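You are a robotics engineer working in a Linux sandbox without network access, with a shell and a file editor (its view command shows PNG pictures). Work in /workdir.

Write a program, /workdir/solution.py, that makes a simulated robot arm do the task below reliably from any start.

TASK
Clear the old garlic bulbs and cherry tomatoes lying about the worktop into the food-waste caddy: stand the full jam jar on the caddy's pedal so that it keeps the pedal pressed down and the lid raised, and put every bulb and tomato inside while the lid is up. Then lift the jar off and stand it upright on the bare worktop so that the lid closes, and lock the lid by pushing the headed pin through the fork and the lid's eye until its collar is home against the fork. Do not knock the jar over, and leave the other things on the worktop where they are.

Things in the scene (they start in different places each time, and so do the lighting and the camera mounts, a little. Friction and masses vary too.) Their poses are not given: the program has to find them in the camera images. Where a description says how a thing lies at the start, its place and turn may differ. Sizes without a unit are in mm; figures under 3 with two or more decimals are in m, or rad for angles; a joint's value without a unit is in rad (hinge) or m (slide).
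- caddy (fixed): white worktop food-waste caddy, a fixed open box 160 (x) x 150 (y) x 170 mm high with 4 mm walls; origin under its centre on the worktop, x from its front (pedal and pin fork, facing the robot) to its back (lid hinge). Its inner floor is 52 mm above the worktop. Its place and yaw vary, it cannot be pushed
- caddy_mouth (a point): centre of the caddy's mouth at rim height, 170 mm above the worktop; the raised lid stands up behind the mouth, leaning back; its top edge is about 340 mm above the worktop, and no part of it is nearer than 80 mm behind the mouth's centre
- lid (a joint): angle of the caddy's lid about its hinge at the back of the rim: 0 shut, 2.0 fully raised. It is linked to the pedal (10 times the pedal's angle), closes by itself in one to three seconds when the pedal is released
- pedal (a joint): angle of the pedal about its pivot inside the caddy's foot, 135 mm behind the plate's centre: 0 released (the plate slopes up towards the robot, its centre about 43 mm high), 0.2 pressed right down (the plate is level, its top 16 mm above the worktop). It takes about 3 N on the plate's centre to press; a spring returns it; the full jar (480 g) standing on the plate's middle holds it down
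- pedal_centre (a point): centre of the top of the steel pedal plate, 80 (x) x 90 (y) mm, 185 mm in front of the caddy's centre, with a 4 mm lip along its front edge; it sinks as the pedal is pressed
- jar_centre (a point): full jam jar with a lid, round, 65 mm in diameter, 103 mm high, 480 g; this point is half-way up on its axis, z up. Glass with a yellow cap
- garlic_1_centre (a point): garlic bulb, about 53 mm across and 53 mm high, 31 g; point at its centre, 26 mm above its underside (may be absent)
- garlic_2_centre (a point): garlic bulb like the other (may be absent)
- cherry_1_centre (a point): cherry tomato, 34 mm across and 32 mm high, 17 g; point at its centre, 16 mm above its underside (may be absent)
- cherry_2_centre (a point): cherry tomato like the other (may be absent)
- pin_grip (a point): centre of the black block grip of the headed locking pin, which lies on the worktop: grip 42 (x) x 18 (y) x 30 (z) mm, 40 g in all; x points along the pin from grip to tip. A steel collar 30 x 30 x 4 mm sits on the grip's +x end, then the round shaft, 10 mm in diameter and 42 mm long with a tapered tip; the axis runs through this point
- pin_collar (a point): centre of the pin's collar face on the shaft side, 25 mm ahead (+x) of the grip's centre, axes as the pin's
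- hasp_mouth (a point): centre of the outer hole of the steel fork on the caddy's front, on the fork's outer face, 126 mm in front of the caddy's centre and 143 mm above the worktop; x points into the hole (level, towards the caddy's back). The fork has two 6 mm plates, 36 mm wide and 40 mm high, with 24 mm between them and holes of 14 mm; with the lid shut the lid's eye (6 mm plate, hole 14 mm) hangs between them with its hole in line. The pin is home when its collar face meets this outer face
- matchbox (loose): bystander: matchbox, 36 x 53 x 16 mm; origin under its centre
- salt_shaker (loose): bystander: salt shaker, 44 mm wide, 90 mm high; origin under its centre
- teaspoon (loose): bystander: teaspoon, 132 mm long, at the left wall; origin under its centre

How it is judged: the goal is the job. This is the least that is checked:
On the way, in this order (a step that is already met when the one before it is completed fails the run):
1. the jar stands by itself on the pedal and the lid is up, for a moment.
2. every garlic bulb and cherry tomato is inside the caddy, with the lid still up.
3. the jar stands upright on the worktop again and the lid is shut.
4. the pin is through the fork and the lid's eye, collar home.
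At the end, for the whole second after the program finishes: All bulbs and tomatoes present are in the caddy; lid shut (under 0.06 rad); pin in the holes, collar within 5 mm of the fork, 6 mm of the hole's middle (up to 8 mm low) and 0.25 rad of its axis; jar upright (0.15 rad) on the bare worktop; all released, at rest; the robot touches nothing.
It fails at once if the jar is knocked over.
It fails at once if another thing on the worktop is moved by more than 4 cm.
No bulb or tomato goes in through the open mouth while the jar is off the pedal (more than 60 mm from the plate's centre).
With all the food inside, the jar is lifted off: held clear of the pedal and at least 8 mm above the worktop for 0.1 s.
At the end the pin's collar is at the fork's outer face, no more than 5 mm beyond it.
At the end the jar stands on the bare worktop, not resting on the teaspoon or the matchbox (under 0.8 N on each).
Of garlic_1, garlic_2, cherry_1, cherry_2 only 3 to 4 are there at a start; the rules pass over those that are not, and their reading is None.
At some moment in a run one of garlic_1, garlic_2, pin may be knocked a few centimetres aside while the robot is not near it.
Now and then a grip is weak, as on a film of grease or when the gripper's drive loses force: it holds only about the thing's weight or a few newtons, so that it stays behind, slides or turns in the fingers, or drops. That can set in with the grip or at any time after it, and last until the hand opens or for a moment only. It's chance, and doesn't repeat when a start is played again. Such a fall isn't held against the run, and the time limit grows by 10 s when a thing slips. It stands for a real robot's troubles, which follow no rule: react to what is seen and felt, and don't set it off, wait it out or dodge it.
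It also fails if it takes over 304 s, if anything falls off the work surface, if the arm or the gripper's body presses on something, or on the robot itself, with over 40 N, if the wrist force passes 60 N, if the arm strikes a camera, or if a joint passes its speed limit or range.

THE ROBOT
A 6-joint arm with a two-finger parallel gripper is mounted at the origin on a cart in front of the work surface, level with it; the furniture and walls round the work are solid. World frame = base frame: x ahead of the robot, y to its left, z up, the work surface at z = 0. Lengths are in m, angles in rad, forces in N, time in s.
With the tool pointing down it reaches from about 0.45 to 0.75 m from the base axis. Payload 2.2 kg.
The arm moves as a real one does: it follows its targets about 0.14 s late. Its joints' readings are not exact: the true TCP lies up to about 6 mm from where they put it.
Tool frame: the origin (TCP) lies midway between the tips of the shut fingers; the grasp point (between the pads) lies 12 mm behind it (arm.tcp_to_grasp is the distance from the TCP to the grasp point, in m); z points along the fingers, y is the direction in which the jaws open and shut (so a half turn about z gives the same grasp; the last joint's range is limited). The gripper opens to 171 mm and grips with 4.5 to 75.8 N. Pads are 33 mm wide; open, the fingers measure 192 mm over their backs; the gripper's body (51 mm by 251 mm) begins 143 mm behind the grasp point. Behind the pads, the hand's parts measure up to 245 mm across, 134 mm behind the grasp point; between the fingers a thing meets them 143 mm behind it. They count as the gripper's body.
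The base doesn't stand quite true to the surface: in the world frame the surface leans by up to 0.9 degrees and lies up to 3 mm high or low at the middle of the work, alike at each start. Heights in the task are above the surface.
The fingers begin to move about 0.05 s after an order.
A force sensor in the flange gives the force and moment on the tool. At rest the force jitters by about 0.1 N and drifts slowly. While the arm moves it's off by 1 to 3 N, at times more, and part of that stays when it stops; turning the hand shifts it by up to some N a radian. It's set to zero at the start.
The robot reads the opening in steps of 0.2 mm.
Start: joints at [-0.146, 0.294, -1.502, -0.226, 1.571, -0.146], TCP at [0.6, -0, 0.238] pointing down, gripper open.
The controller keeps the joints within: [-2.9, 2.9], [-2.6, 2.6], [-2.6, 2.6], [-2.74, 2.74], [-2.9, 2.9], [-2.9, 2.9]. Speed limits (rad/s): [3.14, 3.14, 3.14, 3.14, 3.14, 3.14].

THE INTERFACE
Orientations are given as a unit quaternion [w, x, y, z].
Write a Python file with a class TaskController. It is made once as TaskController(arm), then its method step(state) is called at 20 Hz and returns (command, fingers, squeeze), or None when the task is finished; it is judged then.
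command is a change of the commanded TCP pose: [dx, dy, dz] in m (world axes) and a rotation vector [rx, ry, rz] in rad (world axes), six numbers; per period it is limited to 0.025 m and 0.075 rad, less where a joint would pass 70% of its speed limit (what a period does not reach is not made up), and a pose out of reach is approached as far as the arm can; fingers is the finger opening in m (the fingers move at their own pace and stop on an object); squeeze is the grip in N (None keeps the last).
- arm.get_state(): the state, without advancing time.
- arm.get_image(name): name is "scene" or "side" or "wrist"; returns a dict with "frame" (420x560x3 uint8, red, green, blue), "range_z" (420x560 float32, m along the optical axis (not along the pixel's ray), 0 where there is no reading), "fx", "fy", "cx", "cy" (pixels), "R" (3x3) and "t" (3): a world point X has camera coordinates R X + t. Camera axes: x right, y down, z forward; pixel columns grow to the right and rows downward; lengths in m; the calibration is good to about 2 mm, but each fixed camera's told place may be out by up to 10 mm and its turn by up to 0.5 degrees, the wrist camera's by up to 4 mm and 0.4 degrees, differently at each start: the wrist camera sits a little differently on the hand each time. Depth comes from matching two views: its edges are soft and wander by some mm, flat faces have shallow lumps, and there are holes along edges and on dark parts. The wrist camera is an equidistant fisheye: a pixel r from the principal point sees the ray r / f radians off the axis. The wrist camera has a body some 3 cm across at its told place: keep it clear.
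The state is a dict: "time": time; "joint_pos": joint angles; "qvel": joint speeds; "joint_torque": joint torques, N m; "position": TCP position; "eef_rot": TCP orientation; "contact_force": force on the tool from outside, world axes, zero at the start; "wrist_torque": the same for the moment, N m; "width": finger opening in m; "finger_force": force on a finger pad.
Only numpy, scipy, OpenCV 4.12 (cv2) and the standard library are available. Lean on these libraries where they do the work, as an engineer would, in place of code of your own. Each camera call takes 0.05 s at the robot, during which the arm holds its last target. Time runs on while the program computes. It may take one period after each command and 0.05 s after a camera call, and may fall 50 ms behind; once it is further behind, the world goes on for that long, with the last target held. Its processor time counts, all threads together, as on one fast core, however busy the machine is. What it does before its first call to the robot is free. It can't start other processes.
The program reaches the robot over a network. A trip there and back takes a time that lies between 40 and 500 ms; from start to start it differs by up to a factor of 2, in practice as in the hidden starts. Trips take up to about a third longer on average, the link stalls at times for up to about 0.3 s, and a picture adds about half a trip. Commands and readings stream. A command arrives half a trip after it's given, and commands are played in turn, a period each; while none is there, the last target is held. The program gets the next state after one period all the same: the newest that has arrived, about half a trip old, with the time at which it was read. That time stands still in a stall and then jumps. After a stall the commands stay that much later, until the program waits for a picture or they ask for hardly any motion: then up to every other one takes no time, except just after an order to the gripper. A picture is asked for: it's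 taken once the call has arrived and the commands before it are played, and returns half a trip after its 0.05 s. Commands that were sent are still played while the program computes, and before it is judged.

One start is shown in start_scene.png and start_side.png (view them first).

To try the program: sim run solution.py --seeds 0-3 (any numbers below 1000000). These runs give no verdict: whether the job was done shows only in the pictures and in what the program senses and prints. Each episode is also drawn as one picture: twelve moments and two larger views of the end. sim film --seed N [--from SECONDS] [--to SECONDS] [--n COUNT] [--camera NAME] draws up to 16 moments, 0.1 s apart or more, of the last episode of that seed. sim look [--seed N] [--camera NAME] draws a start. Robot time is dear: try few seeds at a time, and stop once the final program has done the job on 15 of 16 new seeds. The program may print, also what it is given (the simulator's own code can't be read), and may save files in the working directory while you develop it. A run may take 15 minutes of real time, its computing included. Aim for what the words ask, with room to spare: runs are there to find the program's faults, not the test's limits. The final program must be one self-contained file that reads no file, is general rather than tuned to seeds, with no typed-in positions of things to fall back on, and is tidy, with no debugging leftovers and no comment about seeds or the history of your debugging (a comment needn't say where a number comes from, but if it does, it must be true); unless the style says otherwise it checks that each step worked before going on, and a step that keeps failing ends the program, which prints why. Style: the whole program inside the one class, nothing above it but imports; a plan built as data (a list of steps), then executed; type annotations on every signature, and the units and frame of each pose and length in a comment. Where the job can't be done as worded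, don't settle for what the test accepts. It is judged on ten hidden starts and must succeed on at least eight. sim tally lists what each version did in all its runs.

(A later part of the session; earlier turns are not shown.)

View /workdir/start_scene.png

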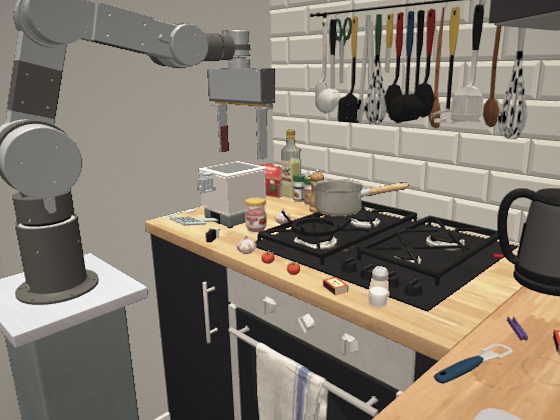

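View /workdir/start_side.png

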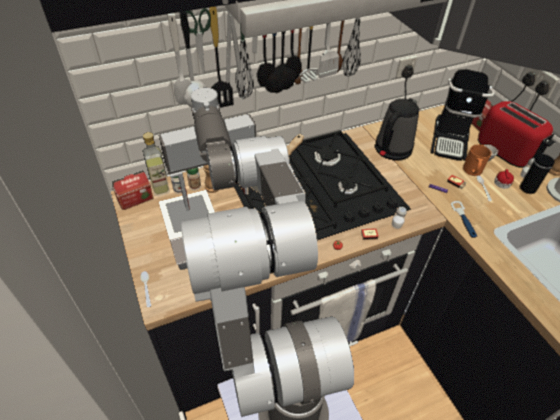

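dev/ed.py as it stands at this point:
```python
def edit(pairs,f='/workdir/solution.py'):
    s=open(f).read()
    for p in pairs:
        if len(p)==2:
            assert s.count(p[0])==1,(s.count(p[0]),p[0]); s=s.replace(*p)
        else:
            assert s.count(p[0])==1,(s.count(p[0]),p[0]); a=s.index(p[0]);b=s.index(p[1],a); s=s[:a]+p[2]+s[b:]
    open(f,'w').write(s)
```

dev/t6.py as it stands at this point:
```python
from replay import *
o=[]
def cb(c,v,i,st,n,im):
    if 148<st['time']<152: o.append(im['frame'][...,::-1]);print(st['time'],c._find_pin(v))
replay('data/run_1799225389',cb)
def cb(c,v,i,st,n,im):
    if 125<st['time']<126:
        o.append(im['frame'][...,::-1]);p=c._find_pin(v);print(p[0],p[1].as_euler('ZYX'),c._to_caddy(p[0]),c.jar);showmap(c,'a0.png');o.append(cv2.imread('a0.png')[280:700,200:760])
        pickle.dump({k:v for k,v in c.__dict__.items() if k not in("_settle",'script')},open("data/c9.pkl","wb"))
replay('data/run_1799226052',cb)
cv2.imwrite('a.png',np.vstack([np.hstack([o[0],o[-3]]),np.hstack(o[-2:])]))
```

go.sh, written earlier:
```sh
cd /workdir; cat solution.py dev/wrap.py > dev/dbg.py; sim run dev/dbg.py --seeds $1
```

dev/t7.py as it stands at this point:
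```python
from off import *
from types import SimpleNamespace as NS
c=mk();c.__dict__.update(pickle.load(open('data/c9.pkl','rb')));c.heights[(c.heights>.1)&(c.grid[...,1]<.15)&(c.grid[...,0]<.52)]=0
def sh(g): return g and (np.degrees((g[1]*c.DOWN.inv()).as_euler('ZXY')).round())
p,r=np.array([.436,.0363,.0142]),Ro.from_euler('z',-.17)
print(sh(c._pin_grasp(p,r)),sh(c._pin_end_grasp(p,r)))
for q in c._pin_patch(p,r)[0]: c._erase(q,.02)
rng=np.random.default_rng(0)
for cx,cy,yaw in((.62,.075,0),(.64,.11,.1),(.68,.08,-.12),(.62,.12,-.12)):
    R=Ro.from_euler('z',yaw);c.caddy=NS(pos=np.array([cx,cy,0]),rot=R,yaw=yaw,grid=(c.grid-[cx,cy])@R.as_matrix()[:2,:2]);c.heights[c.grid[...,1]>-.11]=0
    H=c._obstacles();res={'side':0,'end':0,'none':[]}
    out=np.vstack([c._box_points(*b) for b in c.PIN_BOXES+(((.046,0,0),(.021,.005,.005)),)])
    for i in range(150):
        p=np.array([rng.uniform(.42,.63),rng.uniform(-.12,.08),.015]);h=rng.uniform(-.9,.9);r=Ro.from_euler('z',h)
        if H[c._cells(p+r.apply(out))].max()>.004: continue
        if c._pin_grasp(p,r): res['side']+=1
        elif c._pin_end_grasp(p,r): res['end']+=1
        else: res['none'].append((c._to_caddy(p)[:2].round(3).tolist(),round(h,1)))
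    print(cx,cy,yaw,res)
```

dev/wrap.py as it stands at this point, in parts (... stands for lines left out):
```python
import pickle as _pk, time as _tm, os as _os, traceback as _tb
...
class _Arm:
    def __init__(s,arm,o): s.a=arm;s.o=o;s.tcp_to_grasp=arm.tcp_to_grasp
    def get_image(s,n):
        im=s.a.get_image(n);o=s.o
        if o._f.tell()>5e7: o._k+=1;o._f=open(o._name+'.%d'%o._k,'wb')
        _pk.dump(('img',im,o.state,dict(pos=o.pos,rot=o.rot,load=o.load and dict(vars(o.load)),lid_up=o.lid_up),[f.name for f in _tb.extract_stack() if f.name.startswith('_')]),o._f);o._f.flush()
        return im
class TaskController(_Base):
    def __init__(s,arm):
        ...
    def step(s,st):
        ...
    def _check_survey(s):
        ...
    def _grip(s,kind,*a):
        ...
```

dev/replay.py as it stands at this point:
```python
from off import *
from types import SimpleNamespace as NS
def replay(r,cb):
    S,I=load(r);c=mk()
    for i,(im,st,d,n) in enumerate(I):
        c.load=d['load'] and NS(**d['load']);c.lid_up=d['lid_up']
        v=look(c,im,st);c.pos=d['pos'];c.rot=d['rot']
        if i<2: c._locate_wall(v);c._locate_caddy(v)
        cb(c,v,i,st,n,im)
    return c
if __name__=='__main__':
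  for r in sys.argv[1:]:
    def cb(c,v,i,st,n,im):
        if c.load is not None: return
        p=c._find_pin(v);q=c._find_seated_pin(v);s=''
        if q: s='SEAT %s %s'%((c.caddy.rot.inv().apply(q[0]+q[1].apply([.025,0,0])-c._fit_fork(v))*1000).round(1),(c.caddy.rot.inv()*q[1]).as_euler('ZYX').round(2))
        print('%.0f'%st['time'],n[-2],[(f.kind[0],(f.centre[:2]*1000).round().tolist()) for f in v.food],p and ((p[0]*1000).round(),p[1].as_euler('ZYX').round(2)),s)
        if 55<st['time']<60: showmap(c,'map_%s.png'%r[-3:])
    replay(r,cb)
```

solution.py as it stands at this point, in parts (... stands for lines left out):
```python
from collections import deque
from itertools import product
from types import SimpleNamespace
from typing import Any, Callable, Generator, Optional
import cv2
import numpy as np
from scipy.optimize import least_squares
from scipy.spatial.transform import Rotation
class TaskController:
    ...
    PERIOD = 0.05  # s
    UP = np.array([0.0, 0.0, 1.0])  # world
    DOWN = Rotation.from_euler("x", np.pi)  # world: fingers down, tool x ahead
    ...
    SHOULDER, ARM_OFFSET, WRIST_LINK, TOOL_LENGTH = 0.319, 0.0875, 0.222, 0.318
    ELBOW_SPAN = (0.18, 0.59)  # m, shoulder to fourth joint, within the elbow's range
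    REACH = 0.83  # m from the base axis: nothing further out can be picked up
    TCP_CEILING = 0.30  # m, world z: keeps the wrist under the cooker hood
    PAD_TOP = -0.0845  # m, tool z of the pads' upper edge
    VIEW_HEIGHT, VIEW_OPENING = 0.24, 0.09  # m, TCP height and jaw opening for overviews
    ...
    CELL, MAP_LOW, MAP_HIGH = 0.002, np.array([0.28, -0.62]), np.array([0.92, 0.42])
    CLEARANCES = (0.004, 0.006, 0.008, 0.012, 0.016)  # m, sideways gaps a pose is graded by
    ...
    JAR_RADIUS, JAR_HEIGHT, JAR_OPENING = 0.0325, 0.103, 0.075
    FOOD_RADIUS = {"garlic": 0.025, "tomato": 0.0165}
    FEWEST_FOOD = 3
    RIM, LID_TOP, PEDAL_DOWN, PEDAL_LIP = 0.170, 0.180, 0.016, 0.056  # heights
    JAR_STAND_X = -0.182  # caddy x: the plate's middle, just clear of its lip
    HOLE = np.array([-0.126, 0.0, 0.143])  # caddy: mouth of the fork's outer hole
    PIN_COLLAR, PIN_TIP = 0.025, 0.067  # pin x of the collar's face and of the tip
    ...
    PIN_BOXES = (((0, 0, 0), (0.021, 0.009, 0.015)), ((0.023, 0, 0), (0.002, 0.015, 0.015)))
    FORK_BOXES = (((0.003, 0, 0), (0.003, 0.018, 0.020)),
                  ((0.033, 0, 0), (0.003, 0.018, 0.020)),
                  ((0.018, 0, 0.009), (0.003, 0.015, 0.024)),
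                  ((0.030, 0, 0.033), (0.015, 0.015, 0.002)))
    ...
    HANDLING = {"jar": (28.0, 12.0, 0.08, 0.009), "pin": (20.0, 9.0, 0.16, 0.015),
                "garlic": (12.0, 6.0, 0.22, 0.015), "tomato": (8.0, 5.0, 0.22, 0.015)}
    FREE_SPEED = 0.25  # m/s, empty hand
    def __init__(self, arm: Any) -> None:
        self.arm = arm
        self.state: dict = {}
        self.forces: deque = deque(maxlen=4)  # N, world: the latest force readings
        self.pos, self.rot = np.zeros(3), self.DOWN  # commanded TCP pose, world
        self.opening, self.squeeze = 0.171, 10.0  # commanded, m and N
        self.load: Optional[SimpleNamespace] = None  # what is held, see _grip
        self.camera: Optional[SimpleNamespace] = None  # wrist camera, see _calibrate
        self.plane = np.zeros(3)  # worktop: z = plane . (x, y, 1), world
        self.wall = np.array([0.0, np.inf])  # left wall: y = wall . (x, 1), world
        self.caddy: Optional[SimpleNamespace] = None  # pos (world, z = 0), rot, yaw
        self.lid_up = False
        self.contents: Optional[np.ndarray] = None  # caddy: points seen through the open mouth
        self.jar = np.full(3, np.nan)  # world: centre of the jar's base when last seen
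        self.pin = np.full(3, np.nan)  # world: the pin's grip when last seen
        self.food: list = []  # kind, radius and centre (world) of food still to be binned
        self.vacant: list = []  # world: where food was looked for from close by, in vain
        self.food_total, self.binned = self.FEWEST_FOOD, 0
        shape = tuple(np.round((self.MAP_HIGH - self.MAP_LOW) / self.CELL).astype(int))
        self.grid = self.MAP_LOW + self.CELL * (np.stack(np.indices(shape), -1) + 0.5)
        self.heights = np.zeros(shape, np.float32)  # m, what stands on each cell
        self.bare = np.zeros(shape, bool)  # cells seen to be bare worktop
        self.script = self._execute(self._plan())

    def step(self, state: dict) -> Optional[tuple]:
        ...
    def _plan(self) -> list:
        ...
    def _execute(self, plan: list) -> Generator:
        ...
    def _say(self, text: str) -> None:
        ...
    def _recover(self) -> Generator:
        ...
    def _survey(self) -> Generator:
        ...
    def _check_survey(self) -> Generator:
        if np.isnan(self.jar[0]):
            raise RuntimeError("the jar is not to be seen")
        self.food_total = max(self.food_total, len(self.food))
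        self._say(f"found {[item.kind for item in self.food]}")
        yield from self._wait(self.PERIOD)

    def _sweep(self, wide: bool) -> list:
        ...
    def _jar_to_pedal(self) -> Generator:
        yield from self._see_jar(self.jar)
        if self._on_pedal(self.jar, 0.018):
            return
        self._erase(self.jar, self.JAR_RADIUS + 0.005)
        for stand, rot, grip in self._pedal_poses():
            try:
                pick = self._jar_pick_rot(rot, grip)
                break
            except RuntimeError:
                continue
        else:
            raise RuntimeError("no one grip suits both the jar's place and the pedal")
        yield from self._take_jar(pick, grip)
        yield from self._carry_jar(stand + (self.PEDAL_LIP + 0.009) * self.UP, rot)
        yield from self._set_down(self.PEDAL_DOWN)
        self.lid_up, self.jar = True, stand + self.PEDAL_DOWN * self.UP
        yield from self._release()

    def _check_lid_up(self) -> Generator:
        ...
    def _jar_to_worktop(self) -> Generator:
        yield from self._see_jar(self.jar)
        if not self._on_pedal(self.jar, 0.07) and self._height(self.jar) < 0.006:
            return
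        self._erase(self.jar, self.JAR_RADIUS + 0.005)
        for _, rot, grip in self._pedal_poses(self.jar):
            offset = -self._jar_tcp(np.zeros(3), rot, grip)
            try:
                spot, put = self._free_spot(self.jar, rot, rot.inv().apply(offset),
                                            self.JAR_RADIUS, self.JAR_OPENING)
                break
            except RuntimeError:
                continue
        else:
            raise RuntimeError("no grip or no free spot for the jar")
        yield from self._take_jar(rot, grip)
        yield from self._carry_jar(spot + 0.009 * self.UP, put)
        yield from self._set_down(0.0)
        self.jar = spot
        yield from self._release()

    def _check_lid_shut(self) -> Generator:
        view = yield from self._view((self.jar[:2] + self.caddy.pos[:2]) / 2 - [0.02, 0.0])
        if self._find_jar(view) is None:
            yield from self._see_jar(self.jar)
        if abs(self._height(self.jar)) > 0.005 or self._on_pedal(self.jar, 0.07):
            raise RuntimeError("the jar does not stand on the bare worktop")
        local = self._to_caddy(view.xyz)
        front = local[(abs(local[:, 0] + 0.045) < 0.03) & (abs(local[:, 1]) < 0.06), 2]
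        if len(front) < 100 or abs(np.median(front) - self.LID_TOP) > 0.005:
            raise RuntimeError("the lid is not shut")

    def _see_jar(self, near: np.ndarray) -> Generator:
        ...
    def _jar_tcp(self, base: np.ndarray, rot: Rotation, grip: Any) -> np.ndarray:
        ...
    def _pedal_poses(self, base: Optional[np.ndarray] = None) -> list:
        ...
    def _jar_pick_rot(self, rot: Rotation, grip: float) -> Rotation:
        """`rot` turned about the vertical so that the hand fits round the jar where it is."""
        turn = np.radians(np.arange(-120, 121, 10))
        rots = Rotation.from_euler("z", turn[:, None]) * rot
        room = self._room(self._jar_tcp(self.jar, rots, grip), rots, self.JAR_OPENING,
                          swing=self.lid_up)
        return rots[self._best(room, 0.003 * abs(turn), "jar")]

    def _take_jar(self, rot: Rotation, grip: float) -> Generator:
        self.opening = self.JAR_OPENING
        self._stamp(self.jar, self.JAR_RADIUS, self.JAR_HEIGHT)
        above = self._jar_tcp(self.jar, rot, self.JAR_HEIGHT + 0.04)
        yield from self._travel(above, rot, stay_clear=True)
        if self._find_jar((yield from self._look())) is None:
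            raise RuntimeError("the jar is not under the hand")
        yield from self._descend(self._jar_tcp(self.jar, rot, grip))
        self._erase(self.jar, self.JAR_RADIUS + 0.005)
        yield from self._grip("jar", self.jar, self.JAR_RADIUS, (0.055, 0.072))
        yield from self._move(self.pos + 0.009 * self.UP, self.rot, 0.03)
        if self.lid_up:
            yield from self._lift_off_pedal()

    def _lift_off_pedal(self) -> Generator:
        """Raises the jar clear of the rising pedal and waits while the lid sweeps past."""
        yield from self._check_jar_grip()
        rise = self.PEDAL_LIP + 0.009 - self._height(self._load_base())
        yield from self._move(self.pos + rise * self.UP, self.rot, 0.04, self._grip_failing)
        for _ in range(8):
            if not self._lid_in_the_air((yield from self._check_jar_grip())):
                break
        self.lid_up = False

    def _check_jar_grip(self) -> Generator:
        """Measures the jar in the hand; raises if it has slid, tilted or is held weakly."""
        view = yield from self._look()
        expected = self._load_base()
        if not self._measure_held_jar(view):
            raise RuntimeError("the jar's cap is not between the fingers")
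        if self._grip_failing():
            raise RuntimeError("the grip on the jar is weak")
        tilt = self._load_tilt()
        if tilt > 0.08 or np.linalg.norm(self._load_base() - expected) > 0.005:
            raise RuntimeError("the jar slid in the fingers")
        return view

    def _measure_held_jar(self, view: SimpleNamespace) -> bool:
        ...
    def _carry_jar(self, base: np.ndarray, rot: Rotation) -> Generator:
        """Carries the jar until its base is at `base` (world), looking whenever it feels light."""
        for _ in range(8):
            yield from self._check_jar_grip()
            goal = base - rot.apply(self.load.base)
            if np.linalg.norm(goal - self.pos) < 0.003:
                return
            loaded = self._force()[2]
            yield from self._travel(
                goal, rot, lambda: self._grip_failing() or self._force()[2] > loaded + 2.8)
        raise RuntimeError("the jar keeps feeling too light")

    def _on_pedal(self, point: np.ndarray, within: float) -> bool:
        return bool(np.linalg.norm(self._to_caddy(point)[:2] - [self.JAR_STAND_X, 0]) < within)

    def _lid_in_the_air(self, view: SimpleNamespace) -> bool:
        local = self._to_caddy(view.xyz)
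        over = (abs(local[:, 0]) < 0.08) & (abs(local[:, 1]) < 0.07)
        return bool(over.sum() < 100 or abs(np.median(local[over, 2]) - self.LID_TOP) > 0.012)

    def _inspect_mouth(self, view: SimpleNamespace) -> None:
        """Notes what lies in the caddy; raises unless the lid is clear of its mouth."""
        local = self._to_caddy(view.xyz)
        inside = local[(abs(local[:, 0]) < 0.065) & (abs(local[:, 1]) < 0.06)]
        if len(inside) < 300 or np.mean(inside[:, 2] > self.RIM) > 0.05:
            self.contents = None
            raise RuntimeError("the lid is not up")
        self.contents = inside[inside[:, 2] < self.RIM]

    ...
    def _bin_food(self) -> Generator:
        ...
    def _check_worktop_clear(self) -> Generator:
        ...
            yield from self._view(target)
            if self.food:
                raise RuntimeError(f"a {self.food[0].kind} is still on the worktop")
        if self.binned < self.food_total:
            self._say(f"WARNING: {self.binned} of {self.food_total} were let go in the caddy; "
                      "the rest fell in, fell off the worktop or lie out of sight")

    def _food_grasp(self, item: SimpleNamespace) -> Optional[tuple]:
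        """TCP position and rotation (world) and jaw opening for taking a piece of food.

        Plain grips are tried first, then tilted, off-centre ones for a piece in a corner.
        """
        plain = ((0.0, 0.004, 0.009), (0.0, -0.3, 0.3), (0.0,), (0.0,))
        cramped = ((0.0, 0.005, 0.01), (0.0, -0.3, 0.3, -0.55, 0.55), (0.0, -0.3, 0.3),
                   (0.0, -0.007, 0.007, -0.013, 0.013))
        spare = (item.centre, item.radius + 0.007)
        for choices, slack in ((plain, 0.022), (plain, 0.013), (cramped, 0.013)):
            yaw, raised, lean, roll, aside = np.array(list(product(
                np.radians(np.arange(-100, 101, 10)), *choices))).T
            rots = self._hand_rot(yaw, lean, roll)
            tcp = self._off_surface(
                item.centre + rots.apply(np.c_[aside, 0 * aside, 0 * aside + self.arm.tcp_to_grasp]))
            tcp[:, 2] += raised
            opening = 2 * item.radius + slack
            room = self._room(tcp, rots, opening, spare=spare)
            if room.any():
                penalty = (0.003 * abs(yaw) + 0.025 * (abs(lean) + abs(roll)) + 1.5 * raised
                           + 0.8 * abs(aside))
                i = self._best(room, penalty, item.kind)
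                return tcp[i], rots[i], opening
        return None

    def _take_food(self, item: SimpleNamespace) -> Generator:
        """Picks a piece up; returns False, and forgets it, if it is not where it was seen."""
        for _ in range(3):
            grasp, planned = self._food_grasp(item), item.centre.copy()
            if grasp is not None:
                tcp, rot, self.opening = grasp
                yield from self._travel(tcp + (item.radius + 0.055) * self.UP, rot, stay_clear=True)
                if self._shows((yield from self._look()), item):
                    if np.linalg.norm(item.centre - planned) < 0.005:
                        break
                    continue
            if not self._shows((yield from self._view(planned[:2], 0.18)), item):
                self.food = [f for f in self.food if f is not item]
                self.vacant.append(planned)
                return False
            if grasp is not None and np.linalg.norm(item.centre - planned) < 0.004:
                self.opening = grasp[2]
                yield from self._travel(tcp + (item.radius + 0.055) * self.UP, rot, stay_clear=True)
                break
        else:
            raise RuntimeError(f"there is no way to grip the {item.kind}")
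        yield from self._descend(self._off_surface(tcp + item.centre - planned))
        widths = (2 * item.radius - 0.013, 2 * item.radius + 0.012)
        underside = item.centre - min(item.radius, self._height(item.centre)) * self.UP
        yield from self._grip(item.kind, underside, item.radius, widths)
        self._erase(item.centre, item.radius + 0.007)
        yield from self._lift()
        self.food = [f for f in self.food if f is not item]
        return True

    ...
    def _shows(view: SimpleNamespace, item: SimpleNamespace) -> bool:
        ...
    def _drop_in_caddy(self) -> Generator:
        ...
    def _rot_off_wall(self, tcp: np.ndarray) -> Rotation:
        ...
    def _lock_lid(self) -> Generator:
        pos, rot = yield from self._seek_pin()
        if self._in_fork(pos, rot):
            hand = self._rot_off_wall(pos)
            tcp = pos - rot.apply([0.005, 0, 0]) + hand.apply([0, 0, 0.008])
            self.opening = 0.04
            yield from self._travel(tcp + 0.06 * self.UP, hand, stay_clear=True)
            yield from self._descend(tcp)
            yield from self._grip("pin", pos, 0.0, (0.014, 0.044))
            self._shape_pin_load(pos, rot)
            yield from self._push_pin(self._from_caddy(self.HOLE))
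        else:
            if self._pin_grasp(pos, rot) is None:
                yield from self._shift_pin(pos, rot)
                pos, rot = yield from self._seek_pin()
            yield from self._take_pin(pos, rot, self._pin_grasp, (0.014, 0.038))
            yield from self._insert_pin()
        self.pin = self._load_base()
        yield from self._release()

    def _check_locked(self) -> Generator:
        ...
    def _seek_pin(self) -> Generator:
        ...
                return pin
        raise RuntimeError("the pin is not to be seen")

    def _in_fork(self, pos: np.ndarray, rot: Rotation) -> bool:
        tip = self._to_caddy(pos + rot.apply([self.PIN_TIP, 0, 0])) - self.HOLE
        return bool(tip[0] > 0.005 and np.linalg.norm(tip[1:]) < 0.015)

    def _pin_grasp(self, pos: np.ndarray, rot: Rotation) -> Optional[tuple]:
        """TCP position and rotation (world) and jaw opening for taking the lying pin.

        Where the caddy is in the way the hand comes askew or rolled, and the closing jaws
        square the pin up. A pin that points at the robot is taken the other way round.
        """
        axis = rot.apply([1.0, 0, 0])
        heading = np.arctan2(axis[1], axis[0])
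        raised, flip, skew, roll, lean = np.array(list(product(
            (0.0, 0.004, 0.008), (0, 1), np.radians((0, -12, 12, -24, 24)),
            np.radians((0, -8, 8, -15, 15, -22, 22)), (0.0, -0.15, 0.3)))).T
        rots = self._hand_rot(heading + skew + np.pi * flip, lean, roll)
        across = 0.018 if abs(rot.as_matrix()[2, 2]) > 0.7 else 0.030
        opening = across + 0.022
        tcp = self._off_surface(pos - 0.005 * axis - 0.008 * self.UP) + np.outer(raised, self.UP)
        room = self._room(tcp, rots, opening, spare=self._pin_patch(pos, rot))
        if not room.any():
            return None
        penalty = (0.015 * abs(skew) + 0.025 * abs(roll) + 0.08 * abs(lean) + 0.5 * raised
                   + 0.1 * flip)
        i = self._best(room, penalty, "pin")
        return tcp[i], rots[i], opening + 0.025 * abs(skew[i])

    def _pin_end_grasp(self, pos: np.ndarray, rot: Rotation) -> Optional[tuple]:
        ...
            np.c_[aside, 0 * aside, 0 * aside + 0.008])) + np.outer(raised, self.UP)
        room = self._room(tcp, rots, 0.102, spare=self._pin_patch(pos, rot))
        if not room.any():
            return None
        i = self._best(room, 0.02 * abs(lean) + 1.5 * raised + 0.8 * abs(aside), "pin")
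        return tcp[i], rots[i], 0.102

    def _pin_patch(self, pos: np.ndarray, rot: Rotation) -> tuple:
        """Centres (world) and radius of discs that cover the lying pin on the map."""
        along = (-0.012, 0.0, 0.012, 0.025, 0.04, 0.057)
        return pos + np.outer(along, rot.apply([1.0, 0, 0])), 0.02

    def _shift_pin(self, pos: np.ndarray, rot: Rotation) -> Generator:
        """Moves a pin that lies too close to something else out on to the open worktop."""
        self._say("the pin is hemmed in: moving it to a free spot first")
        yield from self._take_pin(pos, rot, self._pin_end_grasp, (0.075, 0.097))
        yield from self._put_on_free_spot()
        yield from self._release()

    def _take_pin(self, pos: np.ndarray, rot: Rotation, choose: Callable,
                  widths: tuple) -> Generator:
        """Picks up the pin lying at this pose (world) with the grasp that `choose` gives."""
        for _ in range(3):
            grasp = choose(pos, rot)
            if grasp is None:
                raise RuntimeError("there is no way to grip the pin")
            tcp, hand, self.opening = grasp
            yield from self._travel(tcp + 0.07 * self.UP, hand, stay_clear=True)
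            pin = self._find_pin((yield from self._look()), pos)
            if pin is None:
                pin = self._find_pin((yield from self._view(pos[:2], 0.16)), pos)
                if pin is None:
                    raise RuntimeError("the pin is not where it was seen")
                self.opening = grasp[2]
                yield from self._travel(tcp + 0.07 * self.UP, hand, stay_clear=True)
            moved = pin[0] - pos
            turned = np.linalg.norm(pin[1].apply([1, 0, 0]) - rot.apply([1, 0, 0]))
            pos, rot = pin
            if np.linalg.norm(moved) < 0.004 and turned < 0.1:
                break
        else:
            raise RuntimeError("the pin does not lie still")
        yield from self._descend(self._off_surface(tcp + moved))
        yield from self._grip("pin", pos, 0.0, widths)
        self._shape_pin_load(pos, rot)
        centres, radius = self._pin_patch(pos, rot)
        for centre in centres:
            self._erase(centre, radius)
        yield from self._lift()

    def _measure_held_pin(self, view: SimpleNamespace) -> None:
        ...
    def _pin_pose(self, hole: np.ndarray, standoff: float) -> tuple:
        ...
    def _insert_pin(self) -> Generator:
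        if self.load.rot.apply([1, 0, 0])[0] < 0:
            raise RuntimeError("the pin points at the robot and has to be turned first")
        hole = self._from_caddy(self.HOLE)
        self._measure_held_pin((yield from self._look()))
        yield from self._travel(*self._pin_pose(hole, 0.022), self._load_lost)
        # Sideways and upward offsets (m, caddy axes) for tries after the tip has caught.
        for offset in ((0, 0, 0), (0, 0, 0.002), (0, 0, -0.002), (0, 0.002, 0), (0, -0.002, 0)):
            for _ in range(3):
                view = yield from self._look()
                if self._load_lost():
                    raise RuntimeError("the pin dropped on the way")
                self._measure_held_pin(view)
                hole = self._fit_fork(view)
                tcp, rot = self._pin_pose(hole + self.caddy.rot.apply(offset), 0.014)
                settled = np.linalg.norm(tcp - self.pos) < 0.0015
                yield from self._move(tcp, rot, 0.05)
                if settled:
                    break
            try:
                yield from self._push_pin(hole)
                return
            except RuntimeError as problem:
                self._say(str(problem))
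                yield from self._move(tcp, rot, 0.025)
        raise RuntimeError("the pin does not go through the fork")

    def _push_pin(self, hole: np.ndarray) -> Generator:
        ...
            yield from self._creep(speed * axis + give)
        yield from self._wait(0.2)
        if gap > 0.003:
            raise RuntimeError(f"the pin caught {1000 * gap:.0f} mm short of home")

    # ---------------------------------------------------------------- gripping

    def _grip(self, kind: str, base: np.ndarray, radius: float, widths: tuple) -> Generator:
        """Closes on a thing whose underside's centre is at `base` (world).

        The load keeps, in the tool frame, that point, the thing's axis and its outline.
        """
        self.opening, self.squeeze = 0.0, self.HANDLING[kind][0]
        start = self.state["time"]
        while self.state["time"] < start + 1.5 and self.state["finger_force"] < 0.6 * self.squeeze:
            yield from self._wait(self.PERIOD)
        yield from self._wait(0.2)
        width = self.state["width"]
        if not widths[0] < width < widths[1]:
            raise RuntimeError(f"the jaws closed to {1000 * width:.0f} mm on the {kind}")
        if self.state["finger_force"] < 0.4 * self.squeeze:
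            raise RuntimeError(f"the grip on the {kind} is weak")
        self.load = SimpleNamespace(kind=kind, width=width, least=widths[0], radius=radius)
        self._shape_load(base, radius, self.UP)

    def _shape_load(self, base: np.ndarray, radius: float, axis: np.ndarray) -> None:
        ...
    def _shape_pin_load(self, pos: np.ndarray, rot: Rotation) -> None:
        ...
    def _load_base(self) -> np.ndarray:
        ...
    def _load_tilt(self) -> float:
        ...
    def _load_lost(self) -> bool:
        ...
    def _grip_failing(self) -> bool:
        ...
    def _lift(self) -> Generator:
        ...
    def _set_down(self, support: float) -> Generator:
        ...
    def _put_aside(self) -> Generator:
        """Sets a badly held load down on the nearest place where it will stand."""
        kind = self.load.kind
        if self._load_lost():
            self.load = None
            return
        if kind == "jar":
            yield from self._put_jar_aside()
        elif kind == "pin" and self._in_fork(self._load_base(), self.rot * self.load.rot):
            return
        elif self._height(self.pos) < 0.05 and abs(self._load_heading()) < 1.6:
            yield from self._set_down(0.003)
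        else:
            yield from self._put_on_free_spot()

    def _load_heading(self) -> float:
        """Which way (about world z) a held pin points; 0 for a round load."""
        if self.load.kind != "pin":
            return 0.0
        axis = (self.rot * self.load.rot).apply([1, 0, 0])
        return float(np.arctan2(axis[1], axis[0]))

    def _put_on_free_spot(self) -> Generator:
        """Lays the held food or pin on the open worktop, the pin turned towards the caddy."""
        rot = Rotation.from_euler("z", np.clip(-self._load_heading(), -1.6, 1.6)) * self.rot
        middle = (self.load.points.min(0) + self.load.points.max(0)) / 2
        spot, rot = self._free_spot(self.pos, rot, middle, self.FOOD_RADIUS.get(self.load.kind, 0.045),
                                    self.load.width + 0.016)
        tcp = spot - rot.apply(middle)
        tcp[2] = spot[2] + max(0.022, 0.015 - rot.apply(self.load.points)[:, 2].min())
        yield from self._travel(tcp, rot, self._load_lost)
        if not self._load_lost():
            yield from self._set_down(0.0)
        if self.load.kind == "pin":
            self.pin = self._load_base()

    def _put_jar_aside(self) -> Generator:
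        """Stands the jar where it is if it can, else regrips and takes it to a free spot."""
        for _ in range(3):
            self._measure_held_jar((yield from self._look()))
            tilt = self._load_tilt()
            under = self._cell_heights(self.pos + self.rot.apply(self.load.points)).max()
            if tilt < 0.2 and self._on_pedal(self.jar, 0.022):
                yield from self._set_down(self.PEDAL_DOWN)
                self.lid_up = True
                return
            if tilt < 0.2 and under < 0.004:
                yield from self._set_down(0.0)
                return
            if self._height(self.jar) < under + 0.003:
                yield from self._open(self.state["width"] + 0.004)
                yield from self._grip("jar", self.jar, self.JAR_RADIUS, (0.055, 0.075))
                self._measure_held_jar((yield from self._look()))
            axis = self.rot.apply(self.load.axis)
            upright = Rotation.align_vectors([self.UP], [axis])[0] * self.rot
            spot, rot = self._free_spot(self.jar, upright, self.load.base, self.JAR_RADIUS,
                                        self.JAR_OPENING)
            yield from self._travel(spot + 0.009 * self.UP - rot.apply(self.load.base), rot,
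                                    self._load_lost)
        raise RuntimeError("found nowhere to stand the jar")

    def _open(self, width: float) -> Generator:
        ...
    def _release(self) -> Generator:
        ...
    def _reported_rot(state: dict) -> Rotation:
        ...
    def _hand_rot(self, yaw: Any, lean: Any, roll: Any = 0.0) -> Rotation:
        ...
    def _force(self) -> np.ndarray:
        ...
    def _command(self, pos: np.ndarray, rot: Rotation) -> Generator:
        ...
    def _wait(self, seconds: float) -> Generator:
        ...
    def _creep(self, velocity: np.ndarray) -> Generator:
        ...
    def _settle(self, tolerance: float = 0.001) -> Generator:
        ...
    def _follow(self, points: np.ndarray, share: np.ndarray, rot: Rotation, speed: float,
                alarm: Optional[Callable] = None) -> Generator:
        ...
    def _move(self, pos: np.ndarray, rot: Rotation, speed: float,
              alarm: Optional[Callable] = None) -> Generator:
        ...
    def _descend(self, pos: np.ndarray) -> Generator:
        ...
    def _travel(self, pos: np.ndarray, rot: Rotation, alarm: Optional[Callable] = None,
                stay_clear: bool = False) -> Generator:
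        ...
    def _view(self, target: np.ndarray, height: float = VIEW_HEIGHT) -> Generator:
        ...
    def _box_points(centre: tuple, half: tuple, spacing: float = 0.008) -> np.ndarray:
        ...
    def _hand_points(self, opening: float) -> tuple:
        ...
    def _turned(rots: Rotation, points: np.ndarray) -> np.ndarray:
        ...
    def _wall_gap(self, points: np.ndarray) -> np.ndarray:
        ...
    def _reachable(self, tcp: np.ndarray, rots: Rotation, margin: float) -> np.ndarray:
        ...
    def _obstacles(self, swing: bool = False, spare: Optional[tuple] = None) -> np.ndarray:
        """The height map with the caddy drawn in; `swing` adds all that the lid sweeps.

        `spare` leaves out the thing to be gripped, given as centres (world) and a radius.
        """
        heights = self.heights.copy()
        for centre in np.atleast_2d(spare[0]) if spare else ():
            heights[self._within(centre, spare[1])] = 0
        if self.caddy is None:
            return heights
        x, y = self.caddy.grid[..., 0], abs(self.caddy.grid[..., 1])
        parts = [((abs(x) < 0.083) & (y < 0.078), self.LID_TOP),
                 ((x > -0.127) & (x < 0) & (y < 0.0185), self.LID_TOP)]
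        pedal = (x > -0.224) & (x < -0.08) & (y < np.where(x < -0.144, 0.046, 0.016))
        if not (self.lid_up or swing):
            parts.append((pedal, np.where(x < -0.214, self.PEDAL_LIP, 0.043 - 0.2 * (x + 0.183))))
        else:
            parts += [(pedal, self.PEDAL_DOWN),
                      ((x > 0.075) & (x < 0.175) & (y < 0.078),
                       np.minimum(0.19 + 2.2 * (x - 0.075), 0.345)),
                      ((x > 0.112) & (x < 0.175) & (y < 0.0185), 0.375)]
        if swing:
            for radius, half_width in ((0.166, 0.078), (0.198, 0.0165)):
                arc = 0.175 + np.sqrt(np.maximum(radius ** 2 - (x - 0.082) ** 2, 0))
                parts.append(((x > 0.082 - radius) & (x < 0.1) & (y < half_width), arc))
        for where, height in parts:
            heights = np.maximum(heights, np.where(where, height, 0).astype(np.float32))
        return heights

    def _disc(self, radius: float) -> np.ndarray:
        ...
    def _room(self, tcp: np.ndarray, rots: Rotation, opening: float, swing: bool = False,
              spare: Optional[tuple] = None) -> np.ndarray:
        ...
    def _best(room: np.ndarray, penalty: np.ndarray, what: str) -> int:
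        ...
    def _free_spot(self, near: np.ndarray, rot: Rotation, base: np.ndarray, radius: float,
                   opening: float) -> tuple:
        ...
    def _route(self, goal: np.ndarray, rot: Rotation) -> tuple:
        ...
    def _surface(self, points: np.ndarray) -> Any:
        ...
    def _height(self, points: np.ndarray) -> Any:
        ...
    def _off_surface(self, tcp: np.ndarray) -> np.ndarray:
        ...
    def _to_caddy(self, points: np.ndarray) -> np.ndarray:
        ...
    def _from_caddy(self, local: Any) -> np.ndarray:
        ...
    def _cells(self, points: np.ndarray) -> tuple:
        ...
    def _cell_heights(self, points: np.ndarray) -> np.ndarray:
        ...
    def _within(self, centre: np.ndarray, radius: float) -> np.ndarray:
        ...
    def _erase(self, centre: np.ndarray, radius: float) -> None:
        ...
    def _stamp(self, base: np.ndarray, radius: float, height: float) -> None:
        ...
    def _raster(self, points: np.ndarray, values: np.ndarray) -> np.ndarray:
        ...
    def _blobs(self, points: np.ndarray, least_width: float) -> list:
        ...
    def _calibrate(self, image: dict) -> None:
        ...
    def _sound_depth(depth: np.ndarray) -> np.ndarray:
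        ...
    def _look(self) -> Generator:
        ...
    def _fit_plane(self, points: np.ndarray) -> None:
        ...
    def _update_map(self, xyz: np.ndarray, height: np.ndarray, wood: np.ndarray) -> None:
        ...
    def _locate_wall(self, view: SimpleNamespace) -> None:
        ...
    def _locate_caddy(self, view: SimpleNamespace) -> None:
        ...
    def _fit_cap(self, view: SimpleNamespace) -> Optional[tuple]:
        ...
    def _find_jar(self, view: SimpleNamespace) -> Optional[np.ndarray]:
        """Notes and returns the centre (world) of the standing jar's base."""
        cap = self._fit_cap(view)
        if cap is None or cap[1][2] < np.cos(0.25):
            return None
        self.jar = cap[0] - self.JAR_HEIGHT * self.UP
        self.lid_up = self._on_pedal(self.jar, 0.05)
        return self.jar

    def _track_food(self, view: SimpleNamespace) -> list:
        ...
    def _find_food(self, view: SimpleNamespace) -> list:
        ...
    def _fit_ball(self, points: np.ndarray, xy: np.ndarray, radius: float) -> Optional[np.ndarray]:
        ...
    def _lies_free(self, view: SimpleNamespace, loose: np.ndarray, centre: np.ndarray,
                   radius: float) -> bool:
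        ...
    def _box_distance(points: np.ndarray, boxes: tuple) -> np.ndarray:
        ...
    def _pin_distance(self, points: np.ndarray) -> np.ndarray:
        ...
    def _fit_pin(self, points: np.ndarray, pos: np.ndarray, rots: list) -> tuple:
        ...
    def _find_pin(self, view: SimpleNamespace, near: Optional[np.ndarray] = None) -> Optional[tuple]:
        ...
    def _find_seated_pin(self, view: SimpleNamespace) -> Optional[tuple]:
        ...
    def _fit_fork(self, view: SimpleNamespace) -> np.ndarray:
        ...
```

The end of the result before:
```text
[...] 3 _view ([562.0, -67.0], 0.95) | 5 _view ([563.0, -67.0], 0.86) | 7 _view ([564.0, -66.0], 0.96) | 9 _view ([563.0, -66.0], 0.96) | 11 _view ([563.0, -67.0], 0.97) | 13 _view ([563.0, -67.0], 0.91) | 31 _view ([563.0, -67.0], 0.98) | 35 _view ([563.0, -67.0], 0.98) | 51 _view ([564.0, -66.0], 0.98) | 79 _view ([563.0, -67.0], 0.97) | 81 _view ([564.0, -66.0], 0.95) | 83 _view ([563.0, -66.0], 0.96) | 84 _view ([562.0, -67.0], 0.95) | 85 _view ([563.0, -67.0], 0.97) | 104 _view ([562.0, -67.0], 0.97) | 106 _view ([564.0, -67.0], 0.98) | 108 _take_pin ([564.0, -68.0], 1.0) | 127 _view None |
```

```bash
cd /workdir/dev; python3 - <<'E'
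from ed import edit
edit([
('''            if self._pin_grasp(pos, rot) is None:
''','''            yield from self._insert_pin''','''            if not (yield from self._take_pin(pos, rot)):
                yield from self._put_on_free_spot()
                raise RuntimeError("the pin lay awkwardly and was moved to a free spot first")
'''),
('    def _pin_grasp(','    def _pin_patch','''    def _pin_grasp(self, pos: np.ndarray, rot: Rotation) -> SimpleNamespace:
        """The best way to take the lying pin: tcp and rot (world), opening, and whether the
        hold is `fit` for insertion or only good for moving the pin out of a tight place.

        Where the caddy is in the way the hand comes askew or rolled, and the closing jaws
        square the pin up.
        """
        axis = rot.apply([1.0, 0, 0])
        across = 0.018 if abs(rot.as_matrix()[2, 2]) > 0.7 else 0.030
        little, much = (0.0, -0.14, 0.14), (0.0, -0.3, 0.3, -0.55, 0.55)
        wide = little + (-0.26, 0.26, -0.38, 0.38)
        # fit, pin x, opening, then choices of turn from the pin's axis, roll, lean, tool x
        holds = [
            (True, -0.005, across + 0.022, (0, -0.2, 0.2, -0.4, 0.4), wide, (0, -0.15), (0,)),
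            (True, -0.005, across + 0.011, (0,), little, (0, -0.15), (0,)),
            (False, -0.005, across + 0.022, (0, np.pi), wide, much, (0,)),
            (False, -0.012, across + 0.011, (0, np.pi), little, much, (0, -0.008, 0.008)),
            (False, 0.047, 0.022, (0, np.pi), wide, much, (0,)),
            (False, 0.023, 0.099, (-np.pi / 2, np.pi / 2), (0,), much,
             (0, -0.005, 0.005, -0.01, 0.01)),
        ]
        for fit, along, opening, *choices in holds:
            raised, turn, roll, lean, aside = np.array(list(product(
                (0.0, 0.004, 0.008) if along < 0 else (0.0, 0.004), *choices))).T
            rots = self._hand_rot(np.arctan2(axis[1], axis[0]) + turn, lean, roll)
            tcp = self._off_surface(pos + along * axis + rots.apply(
                np.c_[aside, 0 * aside, 0 * aside + 0.008])) + np.outer(raised, self.UP)
            room = self._room(tcp, rots, opening, spare=self._pin_patch(pos, rot))
            if room.any():
                i = self._best(room, 0.015 * abs(turn) + 0.025 * abs(roll) + 0.08 * abs(lean)
                               + 0.5 * raised + 0.8 * abs(aside), "pin")
                return SimpleNamespace(tcp=tcp[i], rot=rots[i], opening=opening, fit=fit)
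        raise RuntimeError("there is no way to grip the pin")

'''),
('    def _shift_pin(','            pin = self._find_pin((yield from self._look()), pos)','''    def _take_pin(self, pos: np.ndarray, rot: Rotation) -> Generator:
        """Picks up the pin lying at this pose (world); returns whether the hold is fit."""
        for _ in range(3):
            grasp = self._pin_grasp(pos, rot)
            yield from self._hover(grasp, 0.07)
'''),
('''                self.opening = grasp[2]
                yield from self._travel(tcp + 0.07 * self.UP, hand, stay_clear=True)
''','''                yield from self._hover(grasp, 0.07)
'''),
('''        yield from self._descend(self._off_surface(tcp + moved))
        yield from self._grip("pin", pos, 0.0, widths)
''','''        yield from self._descend(self._off_surface(grasp.tcp + moved))
        yield from self._grip("pin", pos, 0.0, (0.33 * grasp.opening, grasp.opening - 0.002))
'''),
('''            self._erase(centre, radius)
        yield from self._lift()
''','''            self._erase(centre, radius)
        yield from self._lift()
        return grasp.fit
'''),
('''        if self.load.rot.apply([1, 0, 0])[0] < 0:
            raise RuntimeError("the pin points at the robot and has to be turned first")
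''',''),
('''        elif self._height(self.pos) < 0.05 and abs(self._load_heading()) < 1.6:''','''        elif self._height(self.pos) < 0.05:'''),
('    def _load_heading(','        middle = (self','''    def _put_on_free_spot(self) -> Generator:
        """Lays the held food or pin on the open worktop, the pin turned to point ahead."""
        rot = self.rot
        if self.load.kind == "pin":
            axis = (rot * self.load.rot).apply([1, 0, 0])
            rot = Rotation.from_euler("z", np.clip(-np.arctan2(axis[1], axis[0]), -1.6, 1.6)) * rot
'''),
('''            self.pin = self._load_base()

    def _put_jar''','''            self.pin = self._load_base()
        yield from self._release()

    def _put_jar'''),
('''    def _grip(self''','''    def _hover(self, grasp: SimpleNamespace, height: float) -> Generator:
        """Brings the hand, turned and opened for `grasp`, to `height` m or more above it."""
        self.opening = grasp.opening
        yield from self._travel(grasp.tcp + height * self.UP, grasp.rot, stay_clear=True)

    def _grip(self'''),
('''    def _food_grasp(self, item: SimpleNamespace) -> Optional[tuple]:
        """TCP position and rotation (world) and jaw opening for taking a piece of food.
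''','''    def _food_grasp(self, item: SimpleNamespace) -> Optional[SimpleNamespace]:
        """The best way to take a piece of food: tcp and rot (world) and opening.
'''),
('''                return tcp[i], rots[i], opening
''','''                return SimpleNamespace(tcp=tcp[i], rot=rots[i], opening=opening)
'''),
('''                tcp, rot, self.opening = grasp
                yield from self._travel(tcp + (item.radius + 0.055) * self.UP, rot, stay_clear=True)
''','''                yield from self._hover(grasp, item.radius + 0.055)
'''),
('''                self.opening = grasp[2]
                yield from self._travel(tcp + (item.radius + 0.055) * self.UP, rot, stay_clear=True)
''','''                yield from self._hover(grasp, item.radius + 0.055)
'''),
('self._off_surface(tcp + item.centre - planned)','self._off_surface(grasp.tcp + item.centre - planned)'),
])
E
cd ..; python3 - <<'E'
s=open('dev/t7.py').read()
s=s.replace("print(sh(c._pin_grasp(p,r)),sh(c._pin_end_grasp(p,r)))","g=c._pin_grasp(p,r);print(g.opening,g.fit,np.degrees((g.rot*c.DOWN.inv()).as_euler('ZXY')))")
s=s.replace("""        if c._pin_grasp(p,r): res['side']+=1
        elif c._pin_end_grasp(p,r): res['end']+=1
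        else:""","""        try: res['side' if c._pin_grasp(p,r).fit else 'end']+=1
        except RuntimeError:""")
open('dev/t7.py','w').write(s)
E
python3 dev/t7.py; bash dev/go.sh 9
```

```text
0.099 False [-99.7403   0.      17.1887]
0.62 0.075 0 {'side': 46, 'end': 14, 'none': [([-0.027, -0.099], -0.5), ([-0.015, -0.093], -0.3)]}
0.64 0.11 0.1 {'side': 76, 'end': 10, 'none': [([-0.149, -0.074], -0.5), ([-0.127, -0.053], -0.6), ([-0.149, -0.073], 0.4)]}
0.68 0.08 -0.12 {'side': 87, 'end': 11, 'none': [([-0.171, -0.07], 0.3), ([-0.117, -0.065], -0.8)]}
0.62 0.12 -0.12 {'side': 97, 'end': 6, 'none': [([0.021, -0.094], -0.3), ([-0.047, -0.104], 0.1), ([-0.008, -0.099], -0.6), ([-0.072, -0.096], -0.0)]}
seed 9: ran (121.74 s, 0.75 s of it while the program computed)
  peaks (forces smoothed over 0.04 s; joint_speed as a share of its limit): {'wrist_N': 10.46, 'joint_speed': 0.28}
  printed:
    data/run_1799226544_2365.pkl
    caddy [0.643 0.112 0.   ] 0.092 wall [0.008 0.306] shift [-0.0003 -0.001   0.0003] cam [ 0.082  0.016 -0.238] jar [ 0.561 -0.047 -0.001] [array([ 0.448, -0.268,  0.015]), array([ 0.701, -0.062,  0.018]), array([ 0.441, -0.119,  0.011]), array([ 0.447, -0.34 ,  0.009])]
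    [  10.4 s] found ['garlic', 'garlic', 'tomato', 'tomato']
    [  10.5 s] done: survey the worktop
    [  15.7 s] grip jar at [ 0.562 -0.048  0.052] h 0.0529 ypr [-20.   0.   0.]
    [  28.4 s] done: stand the jar on the pedal
    [  33.9 s] grip garlic at [ 0.702 -0.062  0.007] h 0.0070 ypr [-60.   0.   0.]
    [  46.2 s] grip tomato at [ 0.443 -0.119  0.006] h 0.0072 ypr [20.  0.  0.]
    [  58.7 s] grip garlic at [ 0.449 -0.267  0.004] h 0.0070 ypr [-0.  0.  0.]
    [  71.8 s] grip tomato at [ 0.447 -0.341  0.004] h 0.0072 ypr [10.  0.  0.]
    [  87.5 s] done: bin the food
    [  91.9 s] grip jar at [0.464 0.095 0.084] h 0.0838 ypr [-30.   0.   0.]
    [ 108.2 s] stand the jar on the worktop, try 1: the lid is not shut
    [ 110.6 s] stand the jar on the worktop, try 2: the lid is not shut
    [ 113.1 s] stand the jar on the worktop, try 3: the lid is not shut
    [ 115.5 s] stand the jar on the worktop, try 4: the lid is not shut
    [ 117.9 s] stand the jar on the worktop, try 5: the lid is not shut
    [ 120.3 s] stand the jar on the worktop, try 6: the lid is not shut
    [ 120.3 s] STOPPED: could not stand the jar on the worktop: the lid is not shut
seed 9 drawn, picture: /workdir/pics/film_16_9.png
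1 run
```

```bash
cd /workdir; cat > dev/t6.py <<'E'
from replay import *
o=[]
def cb(c,v,i,st,n,im):
    if 86<st['time']<109:
        print(round(st['time'],1),n[-2],c.jar,c._lid_in_the_air(v));o.append(im['frame'][:330,:,::-1])
replay('data/run_1799226544',cb)
k=[o[0],o[1],o[2],o[3],o[-2],o[-1]]
cv2.imwrite('a.png',np.vstack([np.hstack(k[:3]),np.hstack(k[3:])]))
E
python3 dev/t6.py
```

View /workdir/a.png

```text
87.3 _view [0.4641 0.095  0.0154] True
88.1 _view [0.4645 0.0951 0.0154] True
89.7 _take_jar [0.4637 0.0948 0.0153] True
93.1 _check_jar_grip [0.4637 0.0948 0.0153] True
94.8 _check_jar_grip [0.4637 0.0948 0.0153] True
95.0 _check_jar_grip [0.4637 0.0948 0.0153] True
95.3 _check_jar_grip [0.4637 0.0948 0.0153] True
95.5 _check_jar_grip [0.4637 0.0948 0.0153] True
95.7 _check_jar_grip [0.4637 0.0948 0.0153] True
96.0 _check_jar_grip [0.4637 0.0948 0.0153] True
96.2 _check_jar_grip [0.4637 0.0948 0.0153] True
96.4 _check_jar_grip [0.4637 0.0948 0.0153] True
96.7 _check_jar_grip [0.4637 0.0948 0.0153] True
101.6 _check_jar_grip [0.4637 0.0948 0.0153] True
108.0 _view [0.4688 0.2027 0.0002] True
```

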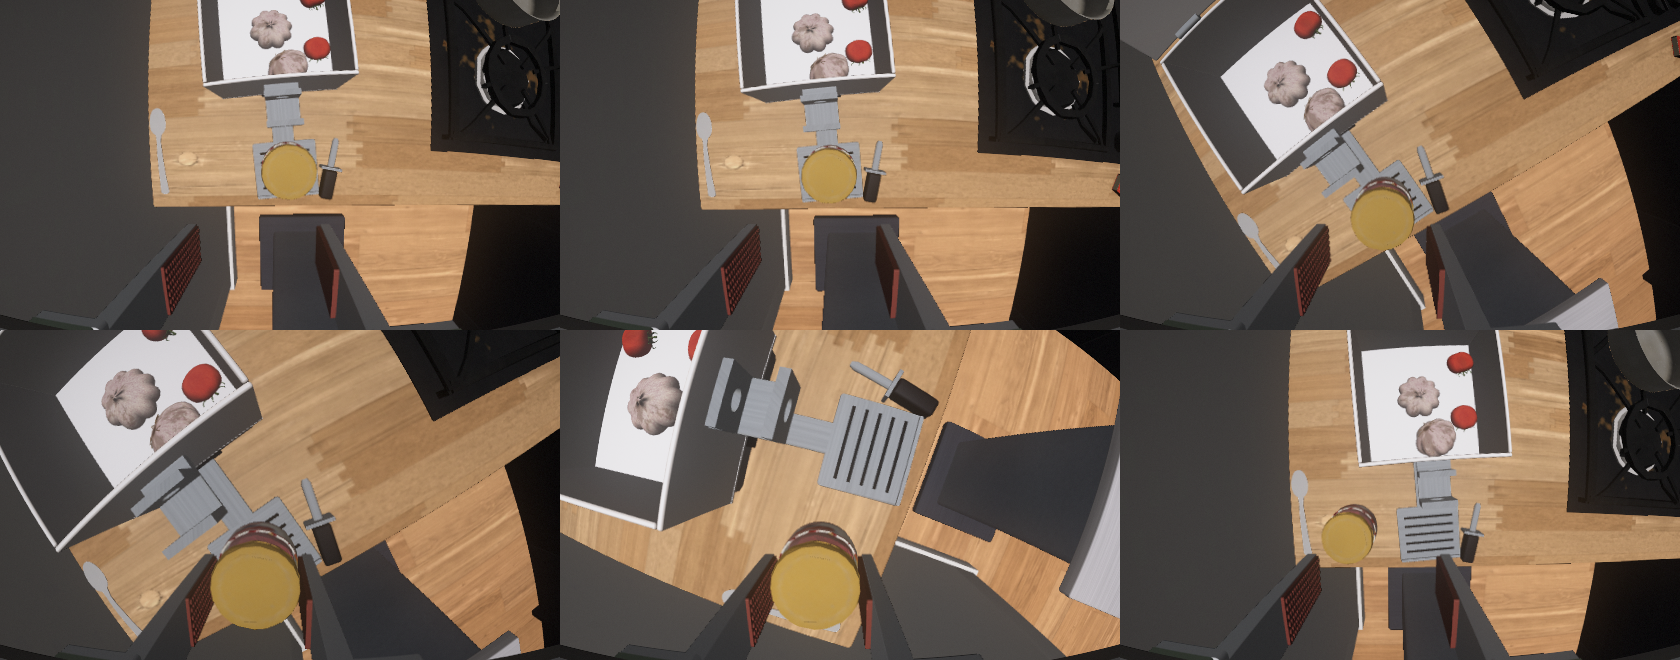

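```bash
cd /workdir/dev; grep -n "lid_up\|_lid_in_the_air" ../solution.py; python3 - <<'E'
from ed import edit
edit([
('''        self.lid_up = False
        self.contents''','''        self.lid = "shut"  # or "up", held by the jar, or "loose": raised but free to fall
        self.contents'''),
('self.lid_up, self.jar = True, stand','self.lid, self.jar = "up", stand'),
('''        if not self._on_pedal(self.jar, 0.07) and self._height(self.jar) < 0.006:
            return
''','''        if not self._on_pedal(self.jar, 0.07) and self._height(self.jar) < 0.006:
            if self.lid != "shut":
                yield from self._free_pedal()
            return
'''),
('''    def _check_lid_shut(''','''    def _free_pedal(self) -> Generator:
        """Moves the pin away if it has been knocked against the pedal and jams it."""
        pos, rot = yield from self._seek_pin()
        if self.lid != "shut" and self._on_pedal(pos + rot.apply([0.023, 0, 0]), 0.11):
            yield from self._take_pin(pos, rot)
            yield from self._put_on_free_spot()
        yield from self._wait(1.5)

    def _check_lid_shut('''),
('''        local = self._to_caddy(view.xyz)
        front =''','''            raise RuntimeError("the lid is not shut")''','''        if not self._lid_seen_shut(view):
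'''),
('swing=self.lid_up)','swing=self.lid != "shut")'),
('''        if self.lid_up:
            yield from self._lift_off_pedal()''','''        if self.lid == "up":
            yield from self._lift_off_pedal()'''),
('''        for _ in range(8):
            if not self._lid_in_the_air''','''    def _check_jar_grip''','''        self.lid, start = "loose", self.state["time"]
        while self.lid != "shut" and self.state["time"] < start + 3.5:
            yield from self._check_jar_grip()

'''),
('''            raise RuntimeError("the jar slid in the fingers")
        return view
''','''            raise RuntimeError("the jar slid in the fingers")
'''),
('    def _lid_in_the_air(','    def _inspect_mouth','''    def _lid_seen_shut(self, view: SimpleNamespace) -> bool:
        x, y, z = self._to_caddy(view.xyz).T
        front = z[(abs(x + 0.045) < 0.03) & (abs(y) < 0.06)]
        return len(front) > 100 and bool(abs(np.median(front) - self.LID_TOP) < 0.004)

'''),
('''                self.lid_up = True
''','''                self.lid = "up"
'''),
('''        if not (self.lid_up or swing):
''','''        for where, height in parts''','''        if self.lid == "up" or swing:
            parts.append((pedal, self.PEDAL_DOWN))
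        else:
            parts.append((pedal, np.where(x < -0.214, self.PEDAL_LIP, 0.043 - 0.2 * (x + 0.183))))
        if self.lid != "shut" or swing:
            parts += [((x > 0.075) & (x < 0.175) & (y < 0.078),
                       np.minimum(0.19 + 2.2 * (x - 0.075), 0.345)),
                      ((x > 0.112) & (x < 0.175) & (y < 0.0185), 0.375)]
        if self.lid == "loose" or swing:
            for radius, half_width in ((0.166, 0.078), (0.198, 0.0165)):
                arc = 0.175 + np.sqrt(np.maximum(radius ** 2 - (x - 0.082) ** 2, 0))
                parts.append(((x > 0.082 - radius) & (x < 0.1) & (y < half_width), arc))
'''),
('''        self.lid_up = self._on_pedal(self.jar, 0.05)
''','''        if self._on_pedal(self.jar, 0.05):
            self.lid = "up"
        elif self.lid == "up":
            self.lid = "loose"
'''),
('''        yield from self._wait(self.PERIOD)
        return view
''','''        if self.lid == "loose" and self._lid_seen_shut(view):
            self.lid = "shut"
        yield from self._wait(self.PERIOD)
        return view
'''),
('''"""The height map with the caddy drawn in; `swing` adds all that the lid sweeps.
''','''"""The height map with the caddy drawn in; `swing` presses the pedal and adds all that
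        the lid sweeps.
'''),
('swing=self.lid != "shut")','swing=self.lid == "up")'),
])
edit([('lid_up=o.lid_up','lid=o.lid')],'wrap.py')
edit([("c.lid_up=d['lid_up']","c.lid=d.get('lid') or ('up' if d['lid_up'] else 'shut')")],'replay.py')
E
grep -n "lid_up" ../solution.py; bash go.sh 9
```

```text
75:        self.lid_up = False
101:            ("stand the jar on the pedal", self._jar_to_pedal, self._check_lid_up, 6),
189:        self.lid_up, self.jar = True, stand + self.PEDAL_DOWN * self.UP
192:    def _check_lid_up(self) -> Generator:
267:                          swing=self.lid_up)
281:        if self.lid_up:
290:            if not self._lid_in_the_air((yield from self._check_jar_grip())):
292:        self.lid_up = False
330:    def _lid_in_the_air(self, view: SimpleNamespace) -> bool:
349:            yield from self._check_lid_up()
757:                self.lid_up = True
959:        if not (self.lid_up or swing):
1289:        self.lid_up = self._on_pedal(self.jar, 0.05)
101:            ("stand the jar on the pedal", self._jar_to_pedal, self._check_lid_up, 6),
192:    def _check_lid_up(self) -> Generator:
355:            yield from self._check_lid_up()
seed 9: ran (148.48 s, 2.22 s of it while the program computed)
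  peaks (forces smoothed over 0.04 s; joint_speed as a share of its limit): {'wrist_N': 13.68, 'joint_speed': 0.28}
  printed:
    data/run_1799226773_2435.pkl
    caddy [0.643 0.112 0.   ] 0.089 wall [0.008 0.306] shift [-0.0003 -0.001   0.0003] cam [ 0.082  0.016 -0.238] jar [ 0.562 -0.047 -0.001] [array([ 0.448, -0.269,  0.015]), array([ 0.701, -0.062,  0.018]), array([ 0.442, -0.119,  0.01 ]), array([ 0.447, -0.34 ,  0.009])]
    [  10.5 s] found ['garlic', 'garlic', 'tomato', 'tomato']
    [  10.6 s] done: survey the worktop
    [  15.7 s] grip jar at [ 0.562 -0.048  0.052] h 0.0529 ypr [-20.   0.   0.]
    [  28.6 s] done: stand the jar on the pedal
    [  34.0 s] grip garlic at [ 0.701 -0.063  0.007] h 0.0071 ypr [-60.   0.   0.]
    [  46.4 s] grip tomato at [ 0.443 -0.119  0.006] h 0.0074 ypr [20.  0.  0.]
    [  58.9 s] grip garlic at [ 0.449 -0.267  0.005] h 0.0073 ypr [0. 0. 0.]
    [  71.8 s] grip tomato at [ 0.447 -0.341  0.004] h 0.0078 ypr [20.  0.  0.]
    [  87.6 s] done: bin the food
    [  92.0 s] grip jar at [0.464 0.094 0.054] h 0.0538 ypr [-20.   0.   0.]
    [ 108.2 s] done: stand the jar on the worktop
    [ 116.9 s] grip pin at [0.46  0.037 0.011] h 0.0112 ypr [-100.    0.   17.]
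    [ 123.7 s] pin the lid, try 1: the pin lay awkwardly and was moved to a free spot first
    [ 131.4 s] grip pin at [ 0.445 -0.021  0.006] h 0.0070 ypr [0. 0. 0.]
    [ 146.6 s] the collar's centre is 2.2 mm from the fork
    [ 146.6 s] done: pin the lid
seed 9 drawn, picture: /workdir/pics/film_17_9.png
1 run
```

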